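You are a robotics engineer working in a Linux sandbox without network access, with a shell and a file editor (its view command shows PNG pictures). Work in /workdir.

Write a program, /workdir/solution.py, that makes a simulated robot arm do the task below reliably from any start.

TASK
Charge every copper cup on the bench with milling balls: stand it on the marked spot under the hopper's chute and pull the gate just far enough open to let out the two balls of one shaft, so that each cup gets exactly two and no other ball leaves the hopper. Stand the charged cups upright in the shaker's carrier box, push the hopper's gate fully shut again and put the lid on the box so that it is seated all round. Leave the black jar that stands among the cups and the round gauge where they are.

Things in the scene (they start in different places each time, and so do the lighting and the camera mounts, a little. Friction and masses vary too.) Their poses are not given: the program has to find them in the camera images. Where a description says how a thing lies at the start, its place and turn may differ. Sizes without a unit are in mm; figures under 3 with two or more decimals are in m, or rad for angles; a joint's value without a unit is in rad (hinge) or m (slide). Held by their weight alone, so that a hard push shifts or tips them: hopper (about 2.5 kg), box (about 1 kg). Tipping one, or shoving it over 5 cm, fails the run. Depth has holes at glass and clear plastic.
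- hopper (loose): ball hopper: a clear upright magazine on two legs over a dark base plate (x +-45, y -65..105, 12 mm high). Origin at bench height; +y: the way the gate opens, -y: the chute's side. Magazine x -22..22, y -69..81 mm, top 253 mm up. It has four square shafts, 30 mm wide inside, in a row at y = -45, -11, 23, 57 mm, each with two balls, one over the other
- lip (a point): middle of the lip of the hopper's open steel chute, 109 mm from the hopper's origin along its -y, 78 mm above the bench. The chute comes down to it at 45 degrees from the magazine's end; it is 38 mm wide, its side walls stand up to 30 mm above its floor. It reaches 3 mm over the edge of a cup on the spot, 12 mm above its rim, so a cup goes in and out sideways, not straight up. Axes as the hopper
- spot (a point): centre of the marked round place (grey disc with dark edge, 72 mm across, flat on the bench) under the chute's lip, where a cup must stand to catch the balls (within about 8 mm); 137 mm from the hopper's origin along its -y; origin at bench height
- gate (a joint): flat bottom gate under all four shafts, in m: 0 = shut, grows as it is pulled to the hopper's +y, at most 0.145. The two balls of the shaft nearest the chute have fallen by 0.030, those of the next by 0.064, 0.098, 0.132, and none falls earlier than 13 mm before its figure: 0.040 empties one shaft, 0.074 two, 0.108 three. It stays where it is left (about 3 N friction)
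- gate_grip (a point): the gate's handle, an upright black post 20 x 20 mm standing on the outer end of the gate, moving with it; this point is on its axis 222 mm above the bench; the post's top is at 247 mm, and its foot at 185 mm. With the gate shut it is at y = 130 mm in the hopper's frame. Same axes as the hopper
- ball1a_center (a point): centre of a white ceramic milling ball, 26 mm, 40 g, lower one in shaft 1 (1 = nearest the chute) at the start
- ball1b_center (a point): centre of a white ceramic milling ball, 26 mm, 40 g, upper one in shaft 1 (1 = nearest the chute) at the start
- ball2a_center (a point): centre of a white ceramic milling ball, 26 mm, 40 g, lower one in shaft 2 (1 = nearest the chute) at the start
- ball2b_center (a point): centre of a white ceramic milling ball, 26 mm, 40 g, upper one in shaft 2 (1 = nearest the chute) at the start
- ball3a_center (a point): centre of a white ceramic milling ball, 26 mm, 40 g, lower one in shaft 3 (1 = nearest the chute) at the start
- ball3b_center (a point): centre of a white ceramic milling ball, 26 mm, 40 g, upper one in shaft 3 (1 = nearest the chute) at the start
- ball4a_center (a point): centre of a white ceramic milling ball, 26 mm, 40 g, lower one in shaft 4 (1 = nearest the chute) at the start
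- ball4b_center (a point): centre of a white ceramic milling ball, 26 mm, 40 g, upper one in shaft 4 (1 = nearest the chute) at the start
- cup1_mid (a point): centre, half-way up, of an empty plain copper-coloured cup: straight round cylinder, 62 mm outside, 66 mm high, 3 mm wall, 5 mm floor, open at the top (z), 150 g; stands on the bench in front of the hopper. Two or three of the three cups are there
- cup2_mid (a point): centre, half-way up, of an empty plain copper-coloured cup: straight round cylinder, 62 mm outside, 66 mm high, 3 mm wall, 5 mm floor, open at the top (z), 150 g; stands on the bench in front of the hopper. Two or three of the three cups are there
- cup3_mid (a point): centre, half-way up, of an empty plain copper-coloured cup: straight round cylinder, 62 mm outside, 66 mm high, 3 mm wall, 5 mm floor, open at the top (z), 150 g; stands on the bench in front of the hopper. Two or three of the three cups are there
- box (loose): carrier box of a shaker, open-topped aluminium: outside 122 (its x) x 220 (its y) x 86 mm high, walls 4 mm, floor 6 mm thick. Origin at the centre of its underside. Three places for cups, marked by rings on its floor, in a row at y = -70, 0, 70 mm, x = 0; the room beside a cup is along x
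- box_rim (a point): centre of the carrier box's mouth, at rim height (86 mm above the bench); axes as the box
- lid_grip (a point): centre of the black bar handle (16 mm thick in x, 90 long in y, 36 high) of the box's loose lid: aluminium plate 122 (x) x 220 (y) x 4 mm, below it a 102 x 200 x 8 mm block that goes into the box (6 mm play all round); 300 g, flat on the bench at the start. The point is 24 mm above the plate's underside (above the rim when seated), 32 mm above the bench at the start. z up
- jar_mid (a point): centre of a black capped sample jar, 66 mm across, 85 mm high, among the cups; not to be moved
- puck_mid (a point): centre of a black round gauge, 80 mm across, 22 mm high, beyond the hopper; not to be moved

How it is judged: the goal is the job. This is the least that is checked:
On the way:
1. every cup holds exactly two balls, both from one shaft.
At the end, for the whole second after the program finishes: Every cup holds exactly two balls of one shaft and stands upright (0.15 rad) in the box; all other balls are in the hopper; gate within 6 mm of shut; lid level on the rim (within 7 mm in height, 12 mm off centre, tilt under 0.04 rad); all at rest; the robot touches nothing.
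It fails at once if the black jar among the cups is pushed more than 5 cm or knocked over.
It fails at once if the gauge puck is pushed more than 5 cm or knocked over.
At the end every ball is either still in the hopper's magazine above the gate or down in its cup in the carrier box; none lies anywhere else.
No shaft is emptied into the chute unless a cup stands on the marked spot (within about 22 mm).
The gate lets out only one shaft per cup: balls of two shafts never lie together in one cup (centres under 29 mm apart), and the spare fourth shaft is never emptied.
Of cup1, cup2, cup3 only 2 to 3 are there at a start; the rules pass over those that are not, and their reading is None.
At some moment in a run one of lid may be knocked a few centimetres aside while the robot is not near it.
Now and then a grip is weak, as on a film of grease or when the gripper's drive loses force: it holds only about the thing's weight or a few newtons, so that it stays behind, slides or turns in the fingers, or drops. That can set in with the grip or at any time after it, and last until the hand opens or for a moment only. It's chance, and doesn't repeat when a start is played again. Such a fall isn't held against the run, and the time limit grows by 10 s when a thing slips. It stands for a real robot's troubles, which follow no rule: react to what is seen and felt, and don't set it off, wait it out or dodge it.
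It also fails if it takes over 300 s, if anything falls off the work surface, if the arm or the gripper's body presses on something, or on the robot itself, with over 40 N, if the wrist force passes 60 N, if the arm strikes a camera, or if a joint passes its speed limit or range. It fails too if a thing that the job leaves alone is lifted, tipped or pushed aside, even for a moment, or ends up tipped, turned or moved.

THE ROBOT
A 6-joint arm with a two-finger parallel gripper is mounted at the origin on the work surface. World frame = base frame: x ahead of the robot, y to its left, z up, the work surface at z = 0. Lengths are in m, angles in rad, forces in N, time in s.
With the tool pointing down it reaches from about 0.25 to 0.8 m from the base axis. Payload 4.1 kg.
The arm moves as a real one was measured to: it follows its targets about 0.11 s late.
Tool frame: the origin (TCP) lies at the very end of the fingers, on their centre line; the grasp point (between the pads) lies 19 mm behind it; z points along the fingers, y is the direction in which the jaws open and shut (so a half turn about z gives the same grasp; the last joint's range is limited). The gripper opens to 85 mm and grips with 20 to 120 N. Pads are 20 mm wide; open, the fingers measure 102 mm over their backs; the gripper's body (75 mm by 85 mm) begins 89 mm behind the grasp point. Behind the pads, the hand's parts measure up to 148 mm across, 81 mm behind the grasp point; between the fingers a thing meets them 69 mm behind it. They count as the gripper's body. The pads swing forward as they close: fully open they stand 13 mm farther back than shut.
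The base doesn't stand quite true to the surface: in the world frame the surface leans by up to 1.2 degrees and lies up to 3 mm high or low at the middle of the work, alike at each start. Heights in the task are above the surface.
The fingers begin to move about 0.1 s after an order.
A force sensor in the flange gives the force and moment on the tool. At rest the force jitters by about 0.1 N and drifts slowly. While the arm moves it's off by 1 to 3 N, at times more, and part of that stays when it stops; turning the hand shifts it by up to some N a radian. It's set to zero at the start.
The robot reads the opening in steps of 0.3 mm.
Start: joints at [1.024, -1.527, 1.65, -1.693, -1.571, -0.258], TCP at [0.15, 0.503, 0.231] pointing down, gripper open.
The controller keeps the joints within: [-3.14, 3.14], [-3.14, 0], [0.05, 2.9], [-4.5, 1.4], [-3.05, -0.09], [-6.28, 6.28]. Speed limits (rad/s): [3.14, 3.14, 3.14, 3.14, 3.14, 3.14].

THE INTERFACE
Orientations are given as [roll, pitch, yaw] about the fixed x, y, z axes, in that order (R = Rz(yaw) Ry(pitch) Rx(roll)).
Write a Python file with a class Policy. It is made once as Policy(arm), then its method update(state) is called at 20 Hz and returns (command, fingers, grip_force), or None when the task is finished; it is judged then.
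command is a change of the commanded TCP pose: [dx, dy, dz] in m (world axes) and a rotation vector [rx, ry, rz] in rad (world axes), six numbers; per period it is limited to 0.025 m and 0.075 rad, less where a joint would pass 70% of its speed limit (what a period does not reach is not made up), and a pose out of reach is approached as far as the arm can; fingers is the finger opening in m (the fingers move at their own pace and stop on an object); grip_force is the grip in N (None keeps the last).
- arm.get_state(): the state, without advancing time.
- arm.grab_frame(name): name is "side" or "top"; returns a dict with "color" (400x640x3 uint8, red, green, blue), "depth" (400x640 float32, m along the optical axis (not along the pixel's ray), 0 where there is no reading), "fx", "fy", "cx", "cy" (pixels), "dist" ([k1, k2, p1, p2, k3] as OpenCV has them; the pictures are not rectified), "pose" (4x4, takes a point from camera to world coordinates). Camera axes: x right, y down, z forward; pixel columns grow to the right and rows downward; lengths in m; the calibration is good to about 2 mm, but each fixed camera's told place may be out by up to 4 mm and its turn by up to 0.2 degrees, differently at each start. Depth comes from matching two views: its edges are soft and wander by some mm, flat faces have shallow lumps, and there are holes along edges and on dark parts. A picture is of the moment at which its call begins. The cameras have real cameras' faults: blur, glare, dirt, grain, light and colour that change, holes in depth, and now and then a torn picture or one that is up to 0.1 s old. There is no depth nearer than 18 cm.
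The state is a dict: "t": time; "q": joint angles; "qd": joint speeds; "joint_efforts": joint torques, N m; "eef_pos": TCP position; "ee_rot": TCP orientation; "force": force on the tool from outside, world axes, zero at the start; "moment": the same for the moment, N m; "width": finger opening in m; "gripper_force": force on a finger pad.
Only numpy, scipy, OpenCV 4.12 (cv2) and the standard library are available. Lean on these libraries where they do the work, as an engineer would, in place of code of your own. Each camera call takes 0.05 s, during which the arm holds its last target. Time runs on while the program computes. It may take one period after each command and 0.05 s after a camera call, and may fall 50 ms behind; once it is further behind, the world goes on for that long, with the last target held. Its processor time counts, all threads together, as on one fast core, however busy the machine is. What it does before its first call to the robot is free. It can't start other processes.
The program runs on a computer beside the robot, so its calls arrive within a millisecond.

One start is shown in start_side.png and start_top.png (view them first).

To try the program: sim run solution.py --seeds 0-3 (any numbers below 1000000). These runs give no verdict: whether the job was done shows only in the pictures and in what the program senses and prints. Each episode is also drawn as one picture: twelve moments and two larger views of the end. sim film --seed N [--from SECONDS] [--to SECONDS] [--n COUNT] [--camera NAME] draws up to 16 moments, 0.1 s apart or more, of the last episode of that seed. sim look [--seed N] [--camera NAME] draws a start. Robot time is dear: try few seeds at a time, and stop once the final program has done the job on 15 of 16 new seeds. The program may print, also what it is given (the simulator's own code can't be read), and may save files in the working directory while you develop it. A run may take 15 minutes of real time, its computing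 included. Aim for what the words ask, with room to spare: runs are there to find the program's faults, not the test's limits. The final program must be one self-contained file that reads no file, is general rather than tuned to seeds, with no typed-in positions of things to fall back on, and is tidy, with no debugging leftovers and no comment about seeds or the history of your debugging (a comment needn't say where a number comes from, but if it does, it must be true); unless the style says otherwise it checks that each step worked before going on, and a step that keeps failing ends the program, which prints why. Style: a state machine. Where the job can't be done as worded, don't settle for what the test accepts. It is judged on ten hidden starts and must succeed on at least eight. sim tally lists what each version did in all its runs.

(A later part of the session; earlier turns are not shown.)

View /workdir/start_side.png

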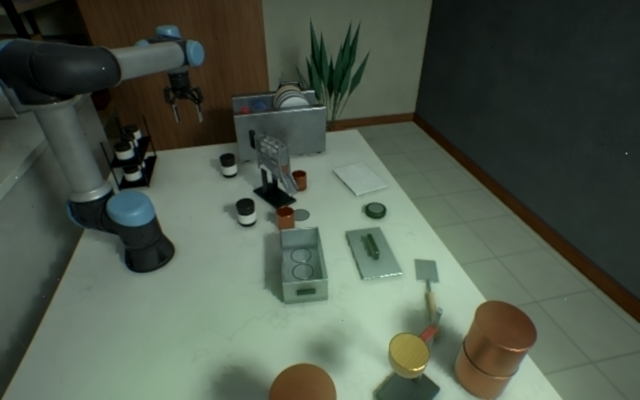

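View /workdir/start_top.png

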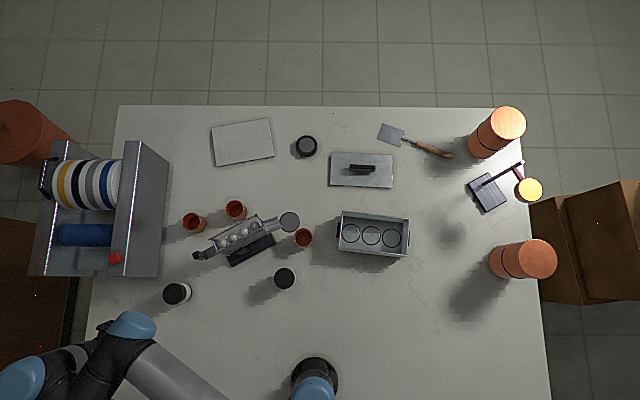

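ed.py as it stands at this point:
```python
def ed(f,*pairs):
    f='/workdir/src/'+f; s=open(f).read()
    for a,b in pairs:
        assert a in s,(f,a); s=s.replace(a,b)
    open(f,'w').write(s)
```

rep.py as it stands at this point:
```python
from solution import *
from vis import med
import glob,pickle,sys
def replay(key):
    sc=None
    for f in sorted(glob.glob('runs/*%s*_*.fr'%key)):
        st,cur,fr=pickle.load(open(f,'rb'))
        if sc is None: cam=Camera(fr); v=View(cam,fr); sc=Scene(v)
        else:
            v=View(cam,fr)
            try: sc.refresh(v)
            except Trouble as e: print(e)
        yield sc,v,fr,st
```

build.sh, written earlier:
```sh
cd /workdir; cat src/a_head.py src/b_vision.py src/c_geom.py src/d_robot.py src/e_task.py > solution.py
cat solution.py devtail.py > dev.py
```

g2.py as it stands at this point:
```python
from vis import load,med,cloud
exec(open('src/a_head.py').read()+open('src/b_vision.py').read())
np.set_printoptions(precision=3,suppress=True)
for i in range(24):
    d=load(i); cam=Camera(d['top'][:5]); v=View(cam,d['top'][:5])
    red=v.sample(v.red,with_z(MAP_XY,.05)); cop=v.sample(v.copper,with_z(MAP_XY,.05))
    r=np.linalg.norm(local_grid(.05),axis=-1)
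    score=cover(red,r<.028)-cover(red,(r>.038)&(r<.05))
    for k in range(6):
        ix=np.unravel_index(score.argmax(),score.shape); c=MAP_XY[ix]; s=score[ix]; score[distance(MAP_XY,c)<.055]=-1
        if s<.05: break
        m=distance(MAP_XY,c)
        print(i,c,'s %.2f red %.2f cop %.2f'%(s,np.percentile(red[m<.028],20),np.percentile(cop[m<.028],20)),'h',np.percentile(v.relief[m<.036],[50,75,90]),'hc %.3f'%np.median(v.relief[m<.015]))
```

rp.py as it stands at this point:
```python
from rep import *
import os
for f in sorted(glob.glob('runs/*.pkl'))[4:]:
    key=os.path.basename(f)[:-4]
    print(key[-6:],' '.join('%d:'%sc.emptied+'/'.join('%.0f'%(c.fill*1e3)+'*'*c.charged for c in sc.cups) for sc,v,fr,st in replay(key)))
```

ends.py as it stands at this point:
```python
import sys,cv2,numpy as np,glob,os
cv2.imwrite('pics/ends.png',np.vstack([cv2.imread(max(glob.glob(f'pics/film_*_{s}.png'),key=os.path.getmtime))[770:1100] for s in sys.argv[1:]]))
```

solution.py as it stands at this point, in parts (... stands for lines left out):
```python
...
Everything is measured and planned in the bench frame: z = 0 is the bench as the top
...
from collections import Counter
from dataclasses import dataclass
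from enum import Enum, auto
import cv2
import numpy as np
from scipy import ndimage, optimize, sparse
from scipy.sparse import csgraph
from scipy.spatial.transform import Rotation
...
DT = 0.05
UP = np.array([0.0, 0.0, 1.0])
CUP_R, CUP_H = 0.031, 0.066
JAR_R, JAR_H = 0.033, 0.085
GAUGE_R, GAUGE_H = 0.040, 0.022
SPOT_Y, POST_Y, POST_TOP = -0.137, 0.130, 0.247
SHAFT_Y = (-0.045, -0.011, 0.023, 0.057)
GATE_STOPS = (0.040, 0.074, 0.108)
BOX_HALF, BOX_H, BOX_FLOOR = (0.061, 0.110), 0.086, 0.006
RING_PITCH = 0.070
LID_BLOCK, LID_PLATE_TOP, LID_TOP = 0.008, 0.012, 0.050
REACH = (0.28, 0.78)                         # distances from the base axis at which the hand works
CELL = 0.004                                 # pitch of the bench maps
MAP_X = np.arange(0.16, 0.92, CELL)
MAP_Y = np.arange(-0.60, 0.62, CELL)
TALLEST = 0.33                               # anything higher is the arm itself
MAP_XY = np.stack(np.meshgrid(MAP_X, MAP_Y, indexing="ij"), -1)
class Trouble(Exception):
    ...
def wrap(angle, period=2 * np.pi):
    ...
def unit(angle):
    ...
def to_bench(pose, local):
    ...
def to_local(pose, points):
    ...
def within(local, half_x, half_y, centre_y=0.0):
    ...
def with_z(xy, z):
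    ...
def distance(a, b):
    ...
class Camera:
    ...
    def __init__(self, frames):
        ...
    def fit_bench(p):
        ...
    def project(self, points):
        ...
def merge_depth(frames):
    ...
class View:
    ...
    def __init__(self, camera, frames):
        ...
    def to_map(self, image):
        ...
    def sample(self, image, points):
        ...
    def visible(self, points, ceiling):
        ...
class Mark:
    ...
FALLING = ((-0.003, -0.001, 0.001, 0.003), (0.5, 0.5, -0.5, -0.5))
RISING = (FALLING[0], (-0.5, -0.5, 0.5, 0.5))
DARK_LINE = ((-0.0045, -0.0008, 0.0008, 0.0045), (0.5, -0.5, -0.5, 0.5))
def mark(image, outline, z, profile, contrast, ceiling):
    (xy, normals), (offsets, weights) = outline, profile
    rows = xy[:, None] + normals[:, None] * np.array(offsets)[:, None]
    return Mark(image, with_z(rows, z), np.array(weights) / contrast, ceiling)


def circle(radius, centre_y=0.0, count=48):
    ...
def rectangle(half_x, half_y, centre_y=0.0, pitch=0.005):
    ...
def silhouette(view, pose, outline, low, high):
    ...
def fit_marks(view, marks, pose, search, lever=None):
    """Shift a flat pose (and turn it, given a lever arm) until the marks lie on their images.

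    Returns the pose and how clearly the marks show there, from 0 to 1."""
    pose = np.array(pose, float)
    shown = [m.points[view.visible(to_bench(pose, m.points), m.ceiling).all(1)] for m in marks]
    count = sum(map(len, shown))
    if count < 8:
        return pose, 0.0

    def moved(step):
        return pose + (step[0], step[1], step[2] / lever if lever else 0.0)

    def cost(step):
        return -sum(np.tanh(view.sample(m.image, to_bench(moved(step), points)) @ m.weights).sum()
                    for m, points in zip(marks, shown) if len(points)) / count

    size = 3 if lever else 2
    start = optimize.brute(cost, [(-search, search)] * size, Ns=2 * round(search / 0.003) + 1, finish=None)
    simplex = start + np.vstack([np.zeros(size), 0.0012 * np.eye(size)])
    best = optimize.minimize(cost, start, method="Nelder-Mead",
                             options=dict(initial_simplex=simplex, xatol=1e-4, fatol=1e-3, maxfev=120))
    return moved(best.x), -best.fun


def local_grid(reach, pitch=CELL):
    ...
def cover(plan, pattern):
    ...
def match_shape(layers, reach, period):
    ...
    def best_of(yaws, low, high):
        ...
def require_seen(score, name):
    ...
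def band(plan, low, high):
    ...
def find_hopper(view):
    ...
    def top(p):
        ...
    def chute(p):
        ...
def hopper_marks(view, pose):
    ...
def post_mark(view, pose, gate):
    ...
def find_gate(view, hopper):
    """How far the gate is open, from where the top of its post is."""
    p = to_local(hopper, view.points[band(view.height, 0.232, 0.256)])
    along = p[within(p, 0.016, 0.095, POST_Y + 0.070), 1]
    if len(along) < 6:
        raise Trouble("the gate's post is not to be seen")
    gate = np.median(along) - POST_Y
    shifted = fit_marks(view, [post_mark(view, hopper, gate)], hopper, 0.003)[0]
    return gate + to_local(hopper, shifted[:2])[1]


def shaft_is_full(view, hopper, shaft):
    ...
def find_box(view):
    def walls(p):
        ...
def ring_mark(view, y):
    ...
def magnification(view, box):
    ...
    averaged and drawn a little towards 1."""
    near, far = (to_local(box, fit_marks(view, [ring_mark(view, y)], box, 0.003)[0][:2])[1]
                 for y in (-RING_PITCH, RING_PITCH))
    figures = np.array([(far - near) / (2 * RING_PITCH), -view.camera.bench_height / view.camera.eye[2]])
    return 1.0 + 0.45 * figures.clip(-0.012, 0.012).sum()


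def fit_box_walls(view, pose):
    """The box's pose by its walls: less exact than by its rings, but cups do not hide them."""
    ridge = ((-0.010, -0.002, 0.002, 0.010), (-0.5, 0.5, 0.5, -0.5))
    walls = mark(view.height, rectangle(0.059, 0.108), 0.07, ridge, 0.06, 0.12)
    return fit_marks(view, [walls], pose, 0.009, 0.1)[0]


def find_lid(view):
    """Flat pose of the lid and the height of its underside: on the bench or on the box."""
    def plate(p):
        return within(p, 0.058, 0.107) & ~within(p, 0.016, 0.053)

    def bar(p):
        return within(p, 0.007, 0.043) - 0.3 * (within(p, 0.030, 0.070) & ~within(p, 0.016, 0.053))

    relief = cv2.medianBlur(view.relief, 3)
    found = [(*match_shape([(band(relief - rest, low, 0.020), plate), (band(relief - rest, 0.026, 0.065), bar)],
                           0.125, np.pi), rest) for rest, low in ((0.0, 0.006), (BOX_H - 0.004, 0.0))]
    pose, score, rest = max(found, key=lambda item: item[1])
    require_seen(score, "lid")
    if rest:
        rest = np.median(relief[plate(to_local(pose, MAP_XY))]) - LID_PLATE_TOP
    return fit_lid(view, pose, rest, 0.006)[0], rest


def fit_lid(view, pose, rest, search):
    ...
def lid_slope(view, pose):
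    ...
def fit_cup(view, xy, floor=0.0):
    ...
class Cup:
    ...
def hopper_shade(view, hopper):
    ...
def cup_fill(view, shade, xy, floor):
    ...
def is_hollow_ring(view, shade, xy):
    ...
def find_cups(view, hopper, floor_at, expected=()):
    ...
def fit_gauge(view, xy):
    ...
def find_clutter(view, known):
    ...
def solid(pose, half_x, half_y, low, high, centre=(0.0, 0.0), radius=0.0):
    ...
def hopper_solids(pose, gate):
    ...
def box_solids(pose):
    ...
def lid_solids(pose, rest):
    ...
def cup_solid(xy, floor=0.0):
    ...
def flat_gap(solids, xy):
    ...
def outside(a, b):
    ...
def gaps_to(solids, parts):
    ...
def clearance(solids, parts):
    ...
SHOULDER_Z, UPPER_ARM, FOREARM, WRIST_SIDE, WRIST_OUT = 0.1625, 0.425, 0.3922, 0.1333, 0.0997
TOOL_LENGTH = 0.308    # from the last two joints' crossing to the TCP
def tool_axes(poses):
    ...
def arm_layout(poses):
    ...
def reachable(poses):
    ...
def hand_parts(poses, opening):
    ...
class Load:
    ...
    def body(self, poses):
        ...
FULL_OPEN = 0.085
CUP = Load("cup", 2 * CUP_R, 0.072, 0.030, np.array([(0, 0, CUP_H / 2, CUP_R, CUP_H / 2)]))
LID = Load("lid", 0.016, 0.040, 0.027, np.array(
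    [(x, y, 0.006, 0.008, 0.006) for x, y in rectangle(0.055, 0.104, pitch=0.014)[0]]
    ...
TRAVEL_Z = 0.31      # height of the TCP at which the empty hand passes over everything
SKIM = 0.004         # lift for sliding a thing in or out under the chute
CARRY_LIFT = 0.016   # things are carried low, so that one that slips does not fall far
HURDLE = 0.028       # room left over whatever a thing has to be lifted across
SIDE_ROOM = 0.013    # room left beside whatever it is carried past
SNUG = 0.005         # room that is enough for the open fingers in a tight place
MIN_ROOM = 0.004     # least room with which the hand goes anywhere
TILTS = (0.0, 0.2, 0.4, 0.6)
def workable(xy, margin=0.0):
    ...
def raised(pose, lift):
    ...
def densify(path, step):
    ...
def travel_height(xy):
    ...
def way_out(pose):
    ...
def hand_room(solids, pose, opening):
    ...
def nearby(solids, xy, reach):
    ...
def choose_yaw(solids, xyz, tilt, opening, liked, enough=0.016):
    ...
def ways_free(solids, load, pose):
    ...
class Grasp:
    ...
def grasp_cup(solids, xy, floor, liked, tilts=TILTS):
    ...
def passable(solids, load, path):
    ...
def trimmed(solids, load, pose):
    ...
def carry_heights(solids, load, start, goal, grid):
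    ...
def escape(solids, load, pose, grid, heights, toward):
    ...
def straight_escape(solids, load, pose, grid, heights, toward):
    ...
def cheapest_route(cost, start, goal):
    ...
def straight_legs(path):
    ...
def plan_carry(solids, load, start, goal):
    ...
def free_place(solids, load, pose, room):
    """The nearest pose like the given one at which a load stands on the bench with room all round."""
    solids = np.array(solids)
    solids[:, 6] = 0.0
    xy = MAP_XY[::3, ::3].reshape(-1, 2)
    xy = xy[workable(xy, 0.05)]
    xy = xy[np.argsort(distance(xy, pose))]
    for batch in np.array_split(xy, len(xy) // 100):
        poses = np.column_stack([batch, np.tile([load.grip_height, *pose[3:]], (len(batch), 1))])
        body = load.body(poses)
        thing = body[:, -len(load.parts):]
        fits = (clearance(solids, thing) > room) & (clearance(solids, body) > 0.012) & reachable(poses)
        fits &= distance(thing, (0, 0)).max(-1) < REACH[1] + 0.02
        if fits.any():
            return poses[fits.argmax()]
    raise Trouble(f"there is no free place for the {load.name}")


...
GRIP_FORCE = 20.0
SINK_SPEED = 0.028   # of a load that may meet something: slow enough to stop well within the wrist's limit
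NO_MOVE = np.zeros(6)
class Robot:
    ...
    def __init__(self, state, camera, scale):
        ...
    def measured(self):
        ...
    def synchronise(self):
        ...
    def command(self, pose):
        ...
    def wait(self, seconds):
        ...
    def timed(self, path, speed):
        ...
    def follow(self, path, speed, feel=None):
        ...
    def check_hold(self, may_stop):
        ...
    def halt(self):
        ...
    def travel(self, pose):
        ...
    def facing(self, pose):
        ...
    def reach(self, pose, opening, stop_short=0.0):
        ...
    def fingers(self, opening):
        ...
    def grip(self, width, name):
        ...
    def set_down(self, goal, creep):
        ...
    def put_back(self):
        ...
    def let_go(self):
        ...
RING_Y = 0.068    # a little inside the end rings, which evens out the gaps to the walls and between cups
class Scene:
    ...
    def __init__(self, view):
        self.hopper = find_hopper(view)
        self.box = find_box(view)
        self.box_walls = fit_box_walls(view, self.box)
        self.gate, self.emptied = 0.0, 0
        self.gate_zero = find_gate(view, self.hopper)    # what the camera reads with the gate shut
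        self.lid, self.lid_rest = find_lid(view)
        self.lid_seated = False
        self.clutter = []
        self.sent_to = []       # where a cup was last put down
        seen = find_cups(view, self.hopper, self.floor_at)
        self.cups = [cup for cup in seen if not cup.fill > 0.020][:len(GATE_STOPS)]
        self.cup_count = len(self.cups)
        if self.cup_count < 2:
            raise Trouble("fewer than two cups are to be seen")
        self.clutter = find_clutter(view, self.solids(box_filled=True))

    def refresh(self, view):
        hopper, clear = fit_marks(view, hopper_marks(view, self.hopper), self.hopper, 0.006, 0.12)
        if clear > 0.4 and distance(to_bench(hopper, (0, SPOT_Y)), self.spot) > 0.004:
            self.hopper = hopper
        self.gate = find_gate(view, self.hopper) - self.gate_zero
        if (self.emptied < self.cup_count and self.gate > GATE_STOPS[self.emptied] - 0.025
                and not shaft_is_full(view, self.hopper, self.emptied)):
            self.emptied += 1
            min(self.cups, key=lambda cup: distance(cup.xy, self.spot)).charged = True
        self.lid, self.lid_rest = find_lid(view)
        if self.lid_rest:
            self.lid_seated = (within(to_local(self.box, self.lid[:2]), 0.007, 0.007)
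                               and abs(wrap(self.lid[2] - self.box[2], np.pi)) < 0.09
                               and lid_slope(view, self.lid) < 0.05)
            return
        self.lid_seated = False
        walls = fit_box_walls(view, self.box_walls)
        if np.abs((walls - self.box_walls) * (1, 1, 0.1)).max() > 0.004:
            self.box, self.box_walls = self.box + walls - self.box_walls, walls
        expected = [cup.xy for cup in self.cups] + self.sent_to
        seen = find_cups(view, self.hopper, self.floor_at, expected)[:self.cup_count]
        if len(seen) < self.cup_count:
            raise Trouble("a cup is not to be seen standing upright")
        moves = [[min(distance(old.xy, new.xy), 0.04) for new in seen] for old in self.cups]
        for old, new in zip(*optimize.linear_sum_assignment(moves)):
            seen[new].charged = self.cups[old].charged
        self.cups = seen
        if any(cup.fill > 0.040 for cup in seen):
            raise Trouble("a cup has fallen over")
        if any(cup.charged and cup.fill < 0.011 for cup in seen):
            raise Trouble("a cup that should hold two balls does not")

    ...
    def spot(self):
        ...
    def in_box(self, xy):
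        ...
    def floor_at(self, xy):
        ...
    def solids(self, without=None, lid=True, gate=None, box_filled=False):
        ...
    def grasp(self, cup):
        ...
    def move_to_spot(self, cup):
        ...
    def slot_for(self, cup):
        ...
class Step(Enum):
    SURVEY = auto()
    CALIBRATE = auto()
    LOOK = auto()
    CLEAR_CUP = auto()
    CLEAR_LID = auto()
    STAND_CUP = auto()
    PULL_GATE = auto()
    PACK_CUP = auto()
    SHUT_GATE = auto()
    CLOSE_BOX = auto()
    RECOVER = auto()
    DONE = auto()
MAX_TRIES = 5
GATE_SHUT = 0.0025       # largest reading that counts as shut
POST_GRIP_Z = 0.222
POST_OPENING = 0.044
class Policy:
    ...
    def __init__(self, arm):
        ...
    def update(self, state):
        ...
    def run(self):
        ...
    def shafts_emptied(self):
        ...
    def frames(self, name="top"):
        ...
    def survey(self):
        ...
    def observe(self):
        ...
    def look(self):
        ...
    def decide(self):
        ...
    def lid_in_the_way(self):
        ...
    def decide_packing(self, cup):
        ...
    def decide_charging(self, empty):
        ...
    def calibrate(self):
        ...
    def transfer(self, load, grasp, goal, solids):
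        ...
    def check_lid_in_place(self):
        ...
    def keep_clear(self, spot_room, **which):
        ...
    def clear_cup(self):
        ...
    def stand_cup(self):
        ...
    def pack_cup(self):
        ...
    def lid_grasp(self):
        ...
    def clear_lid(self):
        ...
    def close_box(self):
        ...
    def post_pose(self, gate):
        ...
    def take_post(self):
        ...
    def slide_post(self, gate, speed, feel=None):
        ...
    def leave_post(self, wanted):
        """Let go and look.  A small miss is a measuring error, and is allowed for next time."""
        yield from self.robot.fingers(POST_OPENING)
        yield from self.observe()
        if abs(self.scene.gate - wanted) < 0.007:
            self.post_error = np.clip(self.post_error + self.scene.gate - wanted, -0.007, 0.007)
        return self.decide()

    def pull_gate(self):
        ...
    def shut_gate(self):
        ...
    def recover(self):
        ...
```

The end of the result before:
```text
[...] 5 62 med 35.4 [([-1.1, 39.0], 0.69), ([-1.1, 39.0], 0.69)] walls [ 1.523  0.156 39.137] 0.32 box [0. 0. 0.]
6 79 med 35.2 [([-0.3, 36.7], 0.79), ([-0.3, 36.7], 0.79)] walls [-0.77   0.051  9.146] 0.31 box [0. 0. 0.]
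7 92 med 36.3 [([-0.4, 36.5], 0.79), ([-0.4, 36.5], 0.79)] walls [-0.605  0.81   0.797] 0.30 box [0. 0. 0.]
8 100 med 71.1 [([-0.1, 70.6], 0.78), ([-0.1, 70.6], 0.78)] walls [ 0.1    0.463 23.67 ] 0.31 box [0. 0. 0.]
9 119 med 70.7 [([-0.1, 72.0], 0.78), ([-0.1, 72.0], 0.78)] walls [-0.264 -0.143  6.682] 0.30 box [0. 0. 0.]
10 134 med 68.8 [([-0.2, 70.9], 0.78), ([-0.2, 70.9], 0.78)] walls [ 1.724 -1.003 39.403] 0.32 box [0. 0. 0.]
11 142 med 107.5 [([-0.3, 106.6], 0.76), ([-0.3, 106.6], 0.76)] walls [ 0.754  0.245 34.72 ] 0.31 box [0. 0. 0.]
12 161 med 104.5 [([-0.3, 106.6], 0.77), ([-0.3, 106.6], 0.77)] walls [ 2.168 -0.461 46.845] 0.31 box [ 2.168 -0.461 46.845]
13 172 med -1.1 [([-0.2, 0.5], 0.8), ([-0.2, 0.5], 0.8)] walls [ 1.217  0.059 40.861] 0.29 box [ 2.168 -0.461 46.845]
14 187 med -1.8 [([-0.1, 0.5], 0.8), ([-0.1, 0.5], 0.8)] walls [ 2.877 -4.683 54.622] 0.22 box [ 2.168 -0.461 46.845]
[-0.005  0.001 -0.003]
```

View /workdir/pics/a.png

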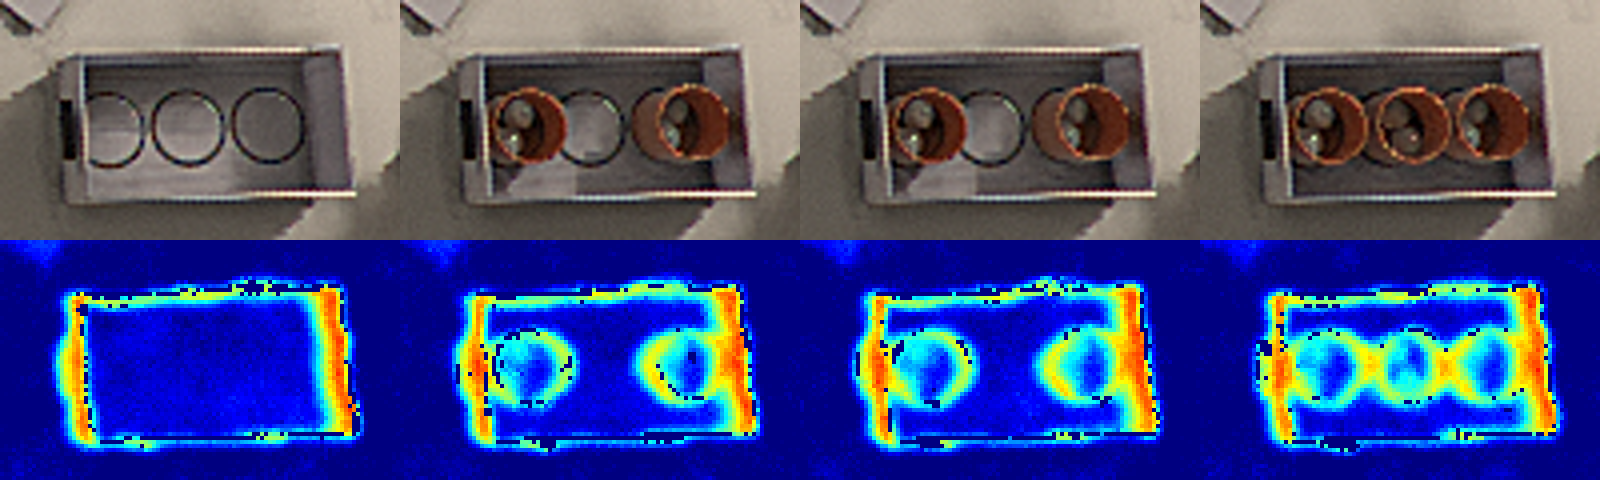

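```bash
cd /workdir && python - <<'E'
from ed import ed
s=open('src/b_vision.py').read()
a=s.index("def fit_box_walls"); b=s.index("def find_lid")
ed('b_vision.py',(s[a:b],'''def learn_box_rim(view, pose):
    """Rows of points across the box's rim, and weights that detect the way it looks now."""
    xy, normals = rectangle(*BOX_HALF)
    points = with_z(xy[:, None] + normals[:, None] * np.arange(-0.008, 0.0065, 0.002)[:, None], BOX_H)
    profiles = view.sample(view.light, to_bench(pose, points))
    profiles -= profiles.mean(1, keepdims=True)
    return points, profiles / ((profiles ** 2).sum(1, keepdims=True) + 0.05)


def track_box(view, rim, pose):
    """The box's pose by its learnt rim, which cups do not hide as they do the rings."""
    return fit_marks(view, [Mark(view.light, *rim, 0.12)], pose, 0.009, 0.1)


'''),
("""np.array(weights) / contrast, ceiling)""","""np.tile(weights, (len(xy), 1)) / contrast, ceiling)"""),
("""    shown = [m.points[view.visible(to_bench(pose, m.points), m.ceiling).all(1)] for m in marks]
    count = sum(map(len, shown))
""","""    masks = [view.visible(to_bench(pose, m.points), m.ceiling).all(1) for m in marks]
    shown = [(m.image, m.points[mask], m.weights[mask]) for m, mask in zip(marks, masks) if mask.any()]
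    count = sum(map(np.count_nonzero, masks))
"""),
("""        return -sum(np.tanh(view.sample(m.image, to_bench(moved(step), points)) @ m.weights).sum()
                    for m, points in zip(marks, shown) if len(points)) / count
""","""        return -sum(np.tanh((view.sample(image, to_bench(moved(step), points)) * weights).sum(1)).sum()
                    for image, points, weights in shown) / count
"""),
('''    """How far the gate is open, from where the top of its post is."""''',
 '''    """How far the gate is open, from where the top of its post is, and whether the post's outline is sharp."""'''),
("""    shifted = fit_marks(view, [post_mark(view, hopper, gate)], hopper, 0.003)[0]
    return gate + to_local(hopper, shifted[:2])[1]
""","""    shifted, clear = fit_marks(view, [post_mark(view, hopper, gate)], hopper, 0.003)
    return (gate + to_local(hopper, shifted[:2])[1], True) if clear > 0.3 else (gate, False)
"""))
ed('c_geom.py',("""        if fits.any():
            return poses[fits.argmax()]
""","""        for place in poses[fits]:
            if hand_room(solids, place, load.release) > MIN_ROOM:
                return place
"""))
ed('e_task.py',("""        self.box_walls = fit_box_walls(view, self.box)
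""","""        self.rim = learn_box_rim(view, self.box)
"""),
("""        self.gate_zero = find_gate(view, self.hopper)    # what the camera reads with the gate shut
""","""        reading, sharp = find_gate(view, self.hopper)
        self.gate_zero = reading if sharp else 0.0    # what the camera reads with the gate shut
"""),
("find_gate(view, self.hopper) - self.gate_zero","find_gate(view, self.hopper)[0] - self.gate_zero"),
("""        walls = fit_box_walls(view, self.box_walls)
        if np.abs((walls - self.box_walls) * (1, 1, 0.1)).max() > 0.004:
            self.box, self.box_walls = self.box + walls - self.box_walls, walls
""","""        box, clear = track_box(view, self.rim, self.box)
        if clear > 0.25 and np.abs((box - self.box) * (1, 1, 0.1)).max() > 0.002:
            self.box = box
"""),
("wanted, -0.007, 0.007)","wanted, -0.005, 0.005)"))
E
bash build.sh; awk 'length>120{print FILENAME": "FNR": "length}' solution.py; export OMP_NUM_THREADS=1 OPENBLAS_NUM_THREADS=1
cat > rp.py <<'E'
from rep import *
import os
from multiprocessing import Pool
def one(f):
    key=os.path.basename(f)[:-4]; D=[];G=[]
    for k,(sc,v,fr,st) in enumerate(replay(key)):
        if k==0: b0=sc.box.copy()
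        if not sc.lid_rest:
            b,c=track_box(v,sc.rim,b0+(.004,-.005,.03)); D.append([*np.abs((b-b0)*(1e3,1e3,1e2)),c])
        G.append('%.1f'%(sc.gate*1e3))
    D=np.array(D); return key[-6:],D[:,:3].max(0).round(1),D[:,3].min().round(2),D[:,3].max().round(2),' '.join(G)
for r in Pool(4).map(one,sorted(glob.glob('runs/*.pkl'))[4:]): print(*r)
E
python rp.py | grep -v fallen; python scr.py > o.txt;  awk '{printf "%s%s ",$1,$2}' o.txt; echo; grep -v " ok" o.txt; grep -E "REFRESH" o.txt; timeout 2000 python mock.py 0 400;  NEAR=1 python mock.py 0 120 | tail -1
```

```text
807558 [0.2 1.2 0.3] 0.69 0.73 0.0 -0.0 -0.1 -0.0 39.6 39.6 39.7 74.0 73.8 73.7 107.8 107.7 -0.9 -1.0
661460 [0.3 0.3 0.1] 0.66 0.69 0.0 -0.1 0.0 39.5 39.6 39.6 39.5 72.9 72.8 73.0 106.6 106.1 -0.4 -0.2 -0.3 -0.3 -0.2 -0.3
220271 [0.8 0.4 0.7] 0.59 0.7 0.0 -0.1 -0.1 -0.1 39.6 39.6 39.6 73.2 73.3 73.2 106.6 106.5 106.2 -0.6 -0.5
580241 [0.2 0.6 0.1] 0.67 0.72 0.0 -0.0 0.0 39.6 39.7 39.6 73.6 73.9 73.5 107.3 107.7 -0.8 -0.8
441347 [0.3 0.4 0.2] 0.66 0.7 0.0 -0.0 0.1 -0.1 39.0 38.8 38.8 39.1 39.0 38.8
674316 [0.6 0.6 0.7] 0.66 0.7 0.0 -0.0 0.0 38.8 39.0 38.9 38.9 38.7 73.5 73.5 -0.1 -0.2 -0.2
444751 [0.1 0.6 0.2] 0.53 0.59 0.0 -0.0 0.1 42.8 42.9 43.0 76.6 76.9 76.6 111.2 111.2 2.1 6.6 2.1 6.6 2.1
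946314 [0.1 0.5 0.2] 0.52 0.59 0.0 -0.0 0.1 40.0 40.1 40.0 73.8 73.7 73.9 108.0 107.9 -0.9 -0.8
604901 [0.2 0.8 0.3] 0.7 0.73 0.0 0.4 0.4 41.3 41.1 41.2 71.4 72.4 71.0 72.5 72.3 108.4 108.4 108.9 0.4 0.1
386440 [0.3 0.1 0.1] 0.71 0.71 0.0 0.0 0.1 0.0 0.1 0.0 -0.0
149272 [0.2 0.5 0. ] 0.71 0.71 0.0 0.2 0.2 0.8
010238 [0.3 0.4 0.2] 0.7 0.73 0.0 0.3 -0.0 37.6 37.9 38.1 74.2 73.9 0.3 0.4
817480 [0.8 1.1 0.5] 0.64 0.72 0.0 -2.9 1.1 -0.4 39.1 39.0 36.7 36.5 70.6 72.0 70.9 106.6 106.6 0.5 0.5
0n3 1n2 2n3 3n2 4n2 5n3 6n2 7n2 8n2 9n2 10n2 11n2 12n2 13n3 14n2 15n3 16n2 17n3 18n3 19n3 20n3 21n3 22n3 23n2 24n3 11.4s, 25n2 26n2 27n2 28n2 29n3 30n2 31n3 32n2 33n3 34n2 35n3 36n2 37n2 38n3 39n3 40n2 41n2 42n2 43n2 44n3 45n3 46n2 47n2 48n2 49n3 50n3 51n3 52n2 53n3 54n3 55n3 56n3 57n3 58n3 59n2 60n3 61n2 62n3 63n3 64n3 65n3 66n3 
24 n3 5/7/4 mag -0.21 clut 9 t11  1.0000/() 11.4 s, CALIBRATE: there is no room for the cup and the hand at the spot
11.4 s, LOOK: the side 0.29
(88, [-8.0, -66.0]) 11 cTcTcTcTcT (1,) 0.9 [-0.3  2.1] 10.6 s, STAND_CUP: there is no way to carry the cup|10.6 s, STAND_CUP:
(99, [-53.0, -54.0]) 21 l (1,) 0.9 [-1.5  2.1] 21.4 s, LOOK: there is no room for the cup and the hand at the spot|21
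(318, [-277.0, 93.0]) 144 ccccccl (0.006, 27, 'cup', array([ 0.463, -0.353,  0.032,  0.086,  0.   ])) 0.9 [-3.   2.1] 10.5 s, CLEAR_LID: there is no free place for the lid|Done: 3 cups cha
(356, [-46.0, -62.0]) 11  (1,) 0.9 [-1.   0.6] 11.3 s, CALIBRATE: there is no room for the cup and the hand at the sp
397 400 [125.5 150.  168. ]
107 120 [134.5 160.6 202. ]
```

```bash
cd /workdir && md5sum solution.py && sim run solution.py --seeds 500-503 | grep -v "drawn"
```

```text
afa81e0bcba3efe18eb4671bb31579e1  solution.py
seed 500: ran (167.07 s, 10.72 s of it while the program computed)
  peaks (forces smoothed over 0.04 s; joint_speed as a share of its limit): {'wrist_N': 10.21, 'joint_speed': 0.57}
  printed:
    Done: 3 cups charged and packed, gate shut, lid seated.
seed 501: ran (142.47 s, 8.82 s of it while the program computed)
  peaks (forces smoothed over 0.04 s; joint_speed as a share of its limit): {'wrist_N': 10.33, 'joint_speed': 0.56}
  printed:
    Done: 2 cups charged and packed, gate shut, lid seated.
seed 502: ran (136.56 s, 8.61 s of it while the program computed)
  peaks (forces smoothed over 0.04 s; joint_speed as a share of its limit): {'wrist_N': 9.92, 'joint_speed': 0.57}
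  printed:
    Done: 2 cups charged and packed, gate shut, lid seated.
seed 503: ran (130.01 s, 8.61 s of it while the program computed)
  peaks (forces smoothed over 0.04 s; joint_speed as a share of its limit): {'wrist_N': 9.31, 'joint_speed': 0.53}
  printed:
    Done: 2 cups charged and packed, gate shut, lid seated.
4 run
```

```bash
cd /workdir && sim run solution.py --seeds 504-507 | grep -v "drawn"; sim tally | tail -1
```

```text
seed 504: ran (147.15 s, 9.45 s of it while the program computed)
  peaks (forces smoothed over 0.04 s; joint_speed as a share of its limit): {'wrist_N': 9.88, 'joint_speed': 0.57}
  printed:
    21.1 s, CLEAR_LID: the grip on the lid went weak
    Done: 2 cups charged and packed, gate shut, lid seated.
seed 505: ran (127.1 s, 7.9 s of it while the program computed)
  peaks (forces smoothed over 0.04 s; joint_speed as a share of its limit): {'wrist_N': 13.17, 'joint_speed': 0.57}
  printed:
    Done: 2 cups charged and packed, gate shut, lid seated.
seed 506: ran (142.58 s, 9.48 s of it while the program computed)
  peaks (forces smoothed over 0.04 s; joint_speed as a share of its limit): {'wrist_N': 9.13, 'joint_speed': 0.57}
  printed:
    18.8 s, CLEAR_LID: the lid is no longer where it was seen
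    Done: 2 cups charged and packed, gate shut, lid seated.
seed 507: ran (119.19 s, 7.79 s of it while the program computed)
  peaks (forces smoothed over 0.04 s; joint_speed as a share of its limit): {'wrist_N': 9.85, 'joint_speed': 0.57}
  printed:
    Done: 2 cups charged and packed, gate shut, lid seated.
4 run
version 19, solution.py as it stands: 8 runs, on seeds 500-507; peak wrist force 13 N, highest fall 116 mm, largest shift of a thing to be left alone 0 mm
```

```bash
cd /workdir && sim run solution.py --seeds 508-511 | grep -v "drawn"
```

```text
seed 508: ran (177.73 s, 11.03 s of it while the program computed)
  peaks (forces smoothed over 0.04 s; joint_speed as a share of its limit): {'wrist_N': 29.39, 'joint_speed': 0.56}
  printed:
    Done: 3 cups charged and packed, gate shut, lid seated.
seed 509: ran (171.63 s, 10.93 s of it while the program computed)
  peaks (forces smoothed over 0.04 s; joint_speed as a share of its limit): {'wrist_N': 9.65, 'joint_speed': 0.57}
  printed:
    Done: 3 cups charged and packed, gate shut, lid seated.
seed 510: ran (173.74 s, 11.19 s of it while the program computed)
  peaks (forces smoothed over 0.04 s; joint_speed as a share of its limit): {'wrist_N': 9.21, 'joint_speed': 0.56}
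  printed:
    Done: 3 cups charged and packed, gate shut, lid seated.
seed 511: ran (172.89 s, 10.89 s of it while the program computed)
  peaks (forces smoothed over 0.04 s; joint_speed as a share of its limit): {'wrist_N': 10.51, 'joint_speed': 0.57}
  printed:
    79.8 s, PACK_CUP: the grip on the cup went weak
    Done: 3 cups charged and packed, gate shut, lid seated.
4 run
```

```bash
cd /workdir && sim run solution.py --seeds 512-515 | grep -v "drawn"; sim tally | tail -1
```

```text
seed 512: ran (158.59 s, 10.24 s of it while the program computed)
  peaks (forces smoothed over 0.04 s; joint_speed as a share of its limit): {'wrist_N': 10.58, 'joint_speed': 0.57}
  printed:
    Done: 3 cups charged and packed, gate shut, lid seated.
seed 513: ran (183.91 s, 11.91 s of it while the program computed)
  peaks (forces smoothed over 0.04 s; joint_speed as a share of its limit): {'wrist_N': 10.08, 'joint_speed': 0.57}
  printed:
    164.9 s, CLOSE_BOX: the lid slipped from the fingers
    Done: 3 cups charged and packed, gate shut, lid seated.
seed 514: ran (122.22 s, 7.77 s of it while the program computed)
  peaks (forces smoothed over 0.04 s; joint_speed as a share of its limit): {'wrist_N': 9.91, 'joint_speed': 0.57}
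  printed:
    Done: 2 cups charged and packed, gate shut, lid seated.
seed 515: ran (180.58 s, 10.73 s of it while the program computed)
  peaks (forces smoothed over 0.04 s; joint_speed as a share of its limit): {'wrist_N': 10.35, 'joint_speed': 0.57}
  printed:
    85.1 s, PACK_CUP: the grip on the cup went weak
    Done: 3 cups charged and packed, gate shut, lid seated.
4 run
version 19, solution.py as it stands: 16 runs, on seeds 500-515; peak wrist force 29 N, highest fall 116 mm, largest shift of a thing to be left alone 0 mm
```

```bash
cd /workdir && cat > fin.py <<'E'
import subprocess,cv2,numpy as np,glob,os
T={500:167.07,501:142.47,502:136.56,503:130.01,504:147.15,505:127.1,506:142.58,507:119.19,508:177.73,509:171.63,510:173.74,511:172.89,512:158.59,513:172,514:122.22,515:180.58}
E=[];C=[]
for s,t in T.items():
    im=cv2.imread(max(glob.glob(f'pics/film_*_{s}.png'),key=os.path.getmtime))
    e=np.hstack([im[800:1040,130:530],im[830:1125,740:1040][:: ,:]if 0 else cv2.resize(im[820:1125,740:1045],(240,240))]); e=(255*(e/255.)**.8).astype(np.uint8)
    cv2.putText(e,str(s),(5,18),0,.6,(0,255,255),2); E.append(e)
    o=subprocess.run(f'sim film --seed {s} --camera top --from {t-17.5} --to {t-17} --n 1',shell=True,capture_output=True,text=True).stdout
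    f=cv2.imread(o.split()[-1])[:,:600]; r=f[...,2].astype(float)-f[...,:2].mean(-1); r=cv2.blur(r,(45,21))[190:320,330:465]
    y,x=np.unravel_index(r.argmax(),r.shape); y+=190;x+=330
    c=cv2.resize(f[y-28:y+28,x-66:x+66],None,fx=3,fy=3,interpolation=cv2.INTER_CUBIC); c=(255*(c/255.)**.6).astype(np.uint8)
    cv2.putText(c,str(s),(5,18),0,.6,(0,255,255),2); C.append(c)
for k in range(2): cv2.imwrite(f'pics/e{k}.png',np.vstack([np.hstack(E[k*8+j*2:k*8+j*2+2]) for j in range(4)]))
cv2.imwrite('pics/c.png',np.vstack([np.hstack(C[j*4:j*4+4]) for j in range(4)]))
E
python fin.py
```

View /workdir/pics/e0.png

View /workdir/pics/e1.png

View /workdir/pics/c.png

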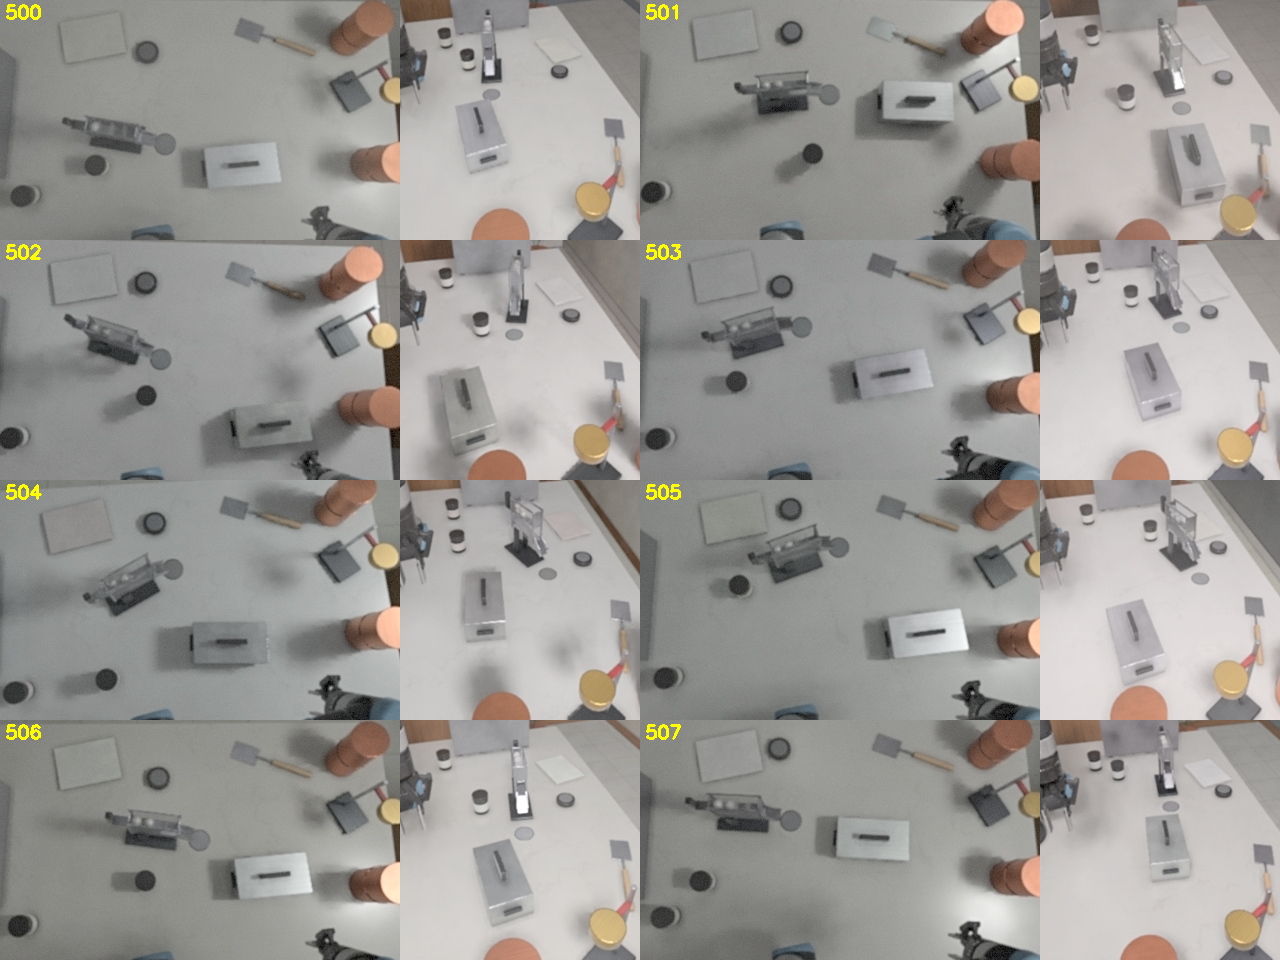

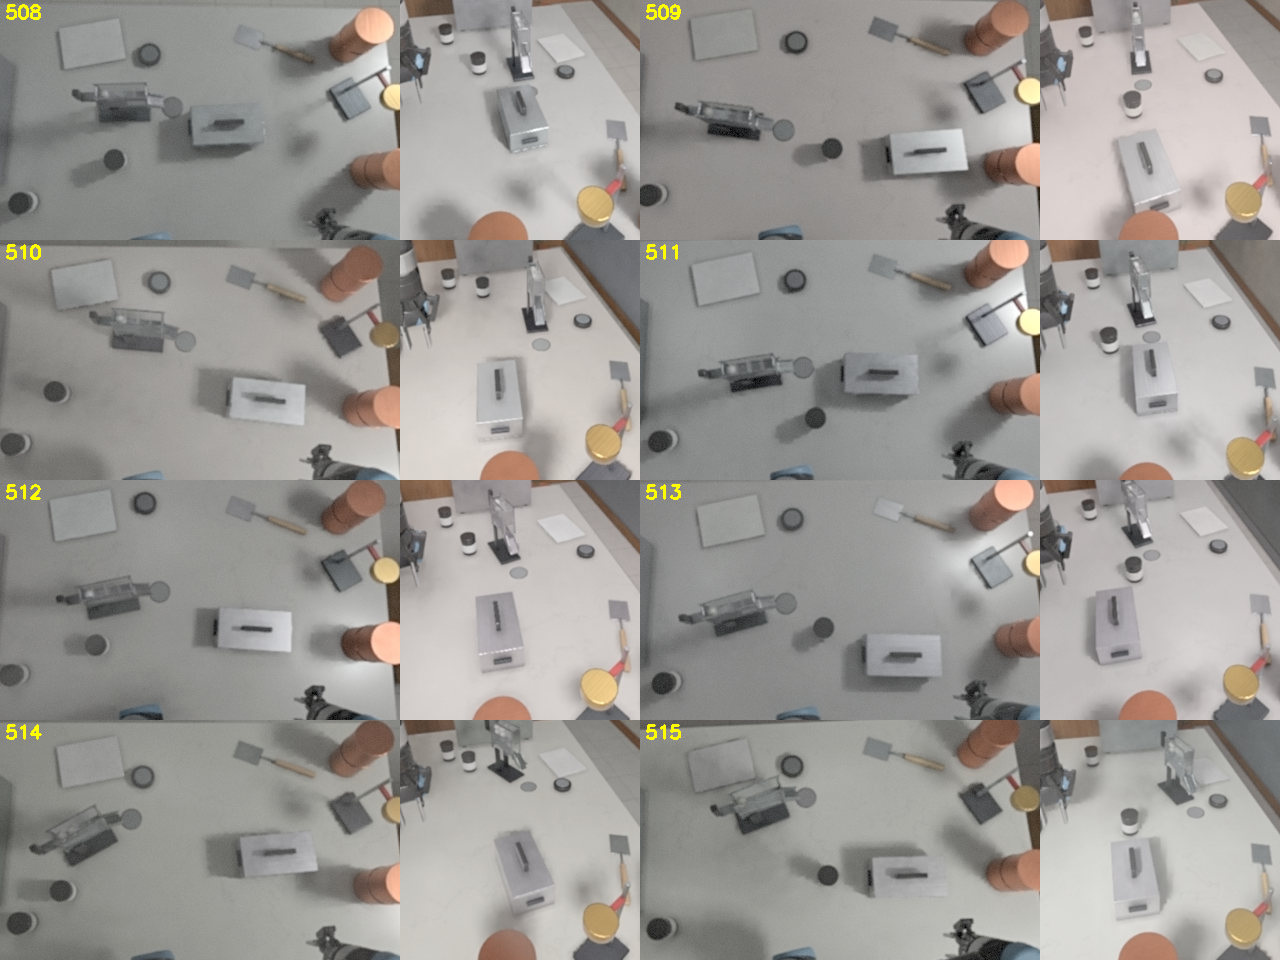

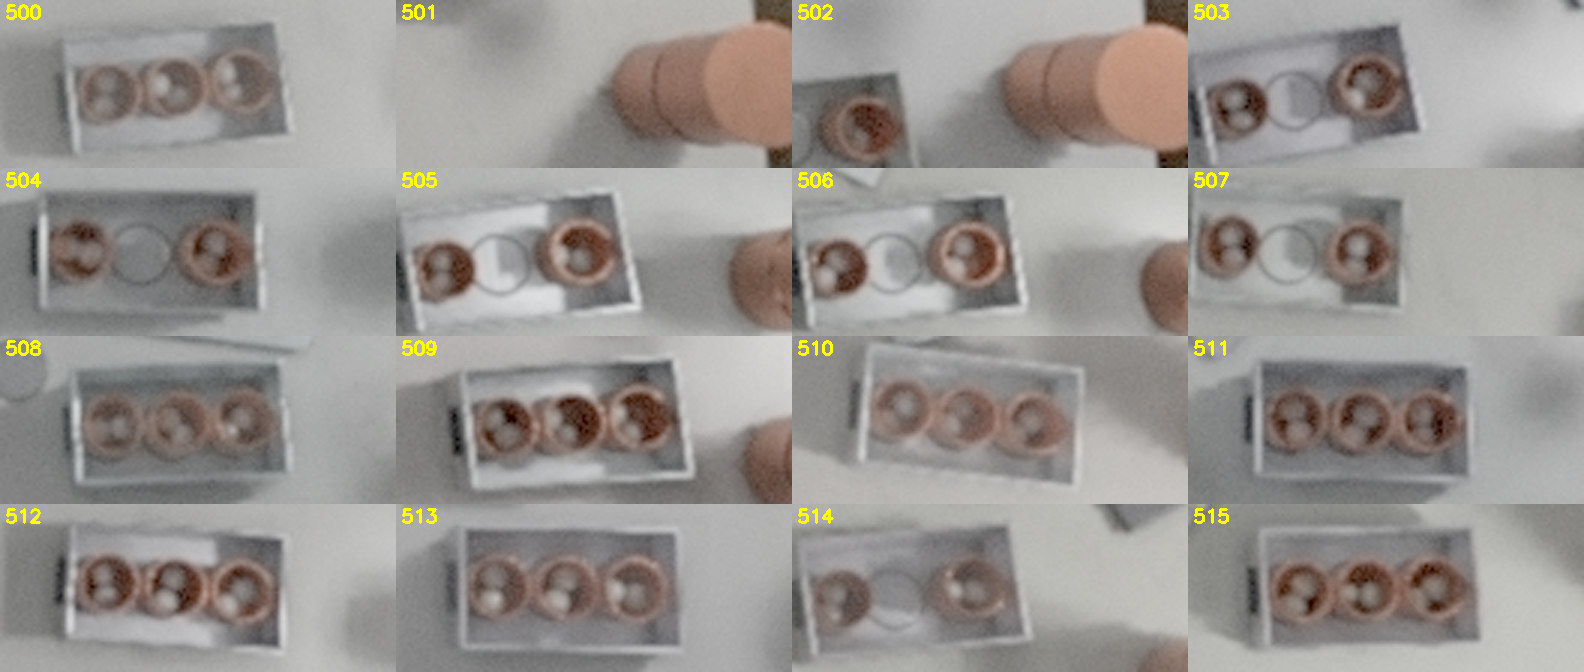

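```bash
cd /workdir && python - <<'E'
import subprocess,cv2,numpy as np
C=[]
for s,t,x,y in((501,142.47,405,227),(502,136.56,400,309)):
    o=subprocess.run(f'sim film --seed {s} --camera top --from {t-17.5} --to {t-17} --n 1',shell=True,capture_output=True,text=True).stdout
    f=cv2.imread(o.split()[-1]); c=cv2.resize(f[y-35:y+35,x-66:x+66],None,fx=4,fy=4,interpolation=cv2.INTER_CUBIC); C.append((255*(c/255.)**.6).astype(np.uint8))
cv2.imwrite('pics/c.png',np.hstack(C))
E
md5sum solution.py; wc -l solution.py; grep -n -i "seed\|debug\|open(\|pickle\|TODO" solution.py; grep -n "print(" solution.py; grep -n "^import\|^from" solution.py
python - <<'E'
import ast,re
src=open('/workdir/solution.py').read(); names=set()
for n in ast.walk(ast.parse(src)):
    if isinstance(n,(ast.FunctionDef,ast.ClassDef)): names.add(n.name)
    if isinstance(n,ast.Name) and isinstance(n.ctx,ast.Store): names.add(n.id)
    if isinstance(n,ast.Attribute) and isinstance(n.ctx,ast.Store): names.add(n.attr)
print([n for n in names if len(re.findall(r'\b'+n+r'\b',src))<2])
E
sim tally | tail -11
```

View /workdir/pics/c.png

```text
afa81e0bcba3efe18eb4671bb31579e1  solution.py
1460 solution.py
1216:                print(f"Stopped: {step.name} was needed more than {MAX_TRIES} times: {reason}.")
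1221:                print(f"{self.state['t']:.1f} s, {step.name}: {trouble}")
1224:        print(f"Done: {self.scene.cup_count} cups charged and packed, gate shut, lid seated.")
8:from collections import Counter
9:from dataclasses import dataclass
10:from enum import Enum, auto
12:import cv2
13:import numpy as np
14:from scipy import ndimage, optimize, sparse
15:from scipy.sparse import csgraph
16:from scipy.spatial.transform import Rotation
['Policy', 'update']
version 9, exp3.py: 1 runs, on seeds 7; peak wrist force 9 N, highest fall 80 mm, largest shift of a thing to be left alone 0 mm
version 10, solution.py: 12 runs, on seeds 100-111; peak wrist force 25 N, highest fall 113 mm, largest shift of a thing to be left alone 0 mm
version 11, dev.py: 1 runs, on seeds 109; peak wrist force 8 N, highest fall 117 mm, largest shift of a thing to be left alone 0 mm
version 12, dev.py: 1 runs, on seeds 109; peak wrist force 9 N, highest fall 121 mm, largest shift of a thing to be left alone 0 mm
version 13, solution.py: 4 runs, on seeds 200-203; peak wrist force 15 N, highest fall 97 mm, largest shift of a thing to be left alone 0 mm
version 14, dev.py: 2 runs, on seeds 200,303; peak wrist force 14 N, highest fall 85 mm, largest shift of a thing to be left alone 0 mm
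version 15, solution.py: 4 runs, on seeds 300-303; peak wrist force 23 N, highest fall 90 mm, largest shift of a thing to be left alone 0 mm
version 16, short.py: 1 runs, on seeds 302; peak wrist force 9 N, highest fall 0 mm, largest shift of a thing to be left alone 0 mm
version 17, cap2.py: 40 runs, on seeds 400-439; peak wrist force 0 N, highest fall 0 mm, largest shift of a thing to be left alone 0 mm
version 18, dev.py: 2 runs, on seeds 412-413; peak wrist force 11 N, highest fall 95 mm, largest shift of a thing to be left alone 0 mm
version 19, solution.py as it stands: 16 runs, on seeds 500-515; peak wrist force 29 N, highest fall 116 mm, largest shift of a thing to be left alone 0 mm
```

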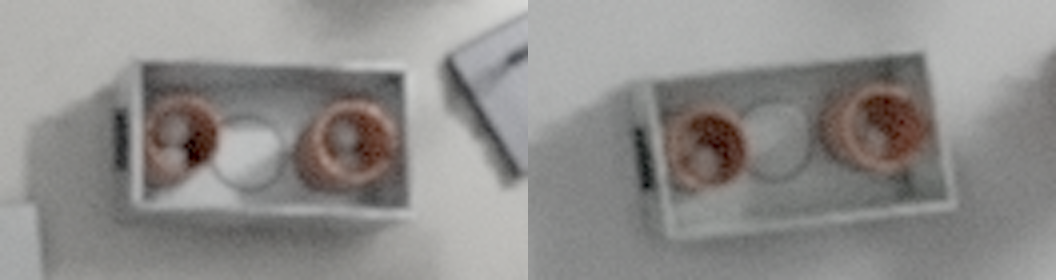

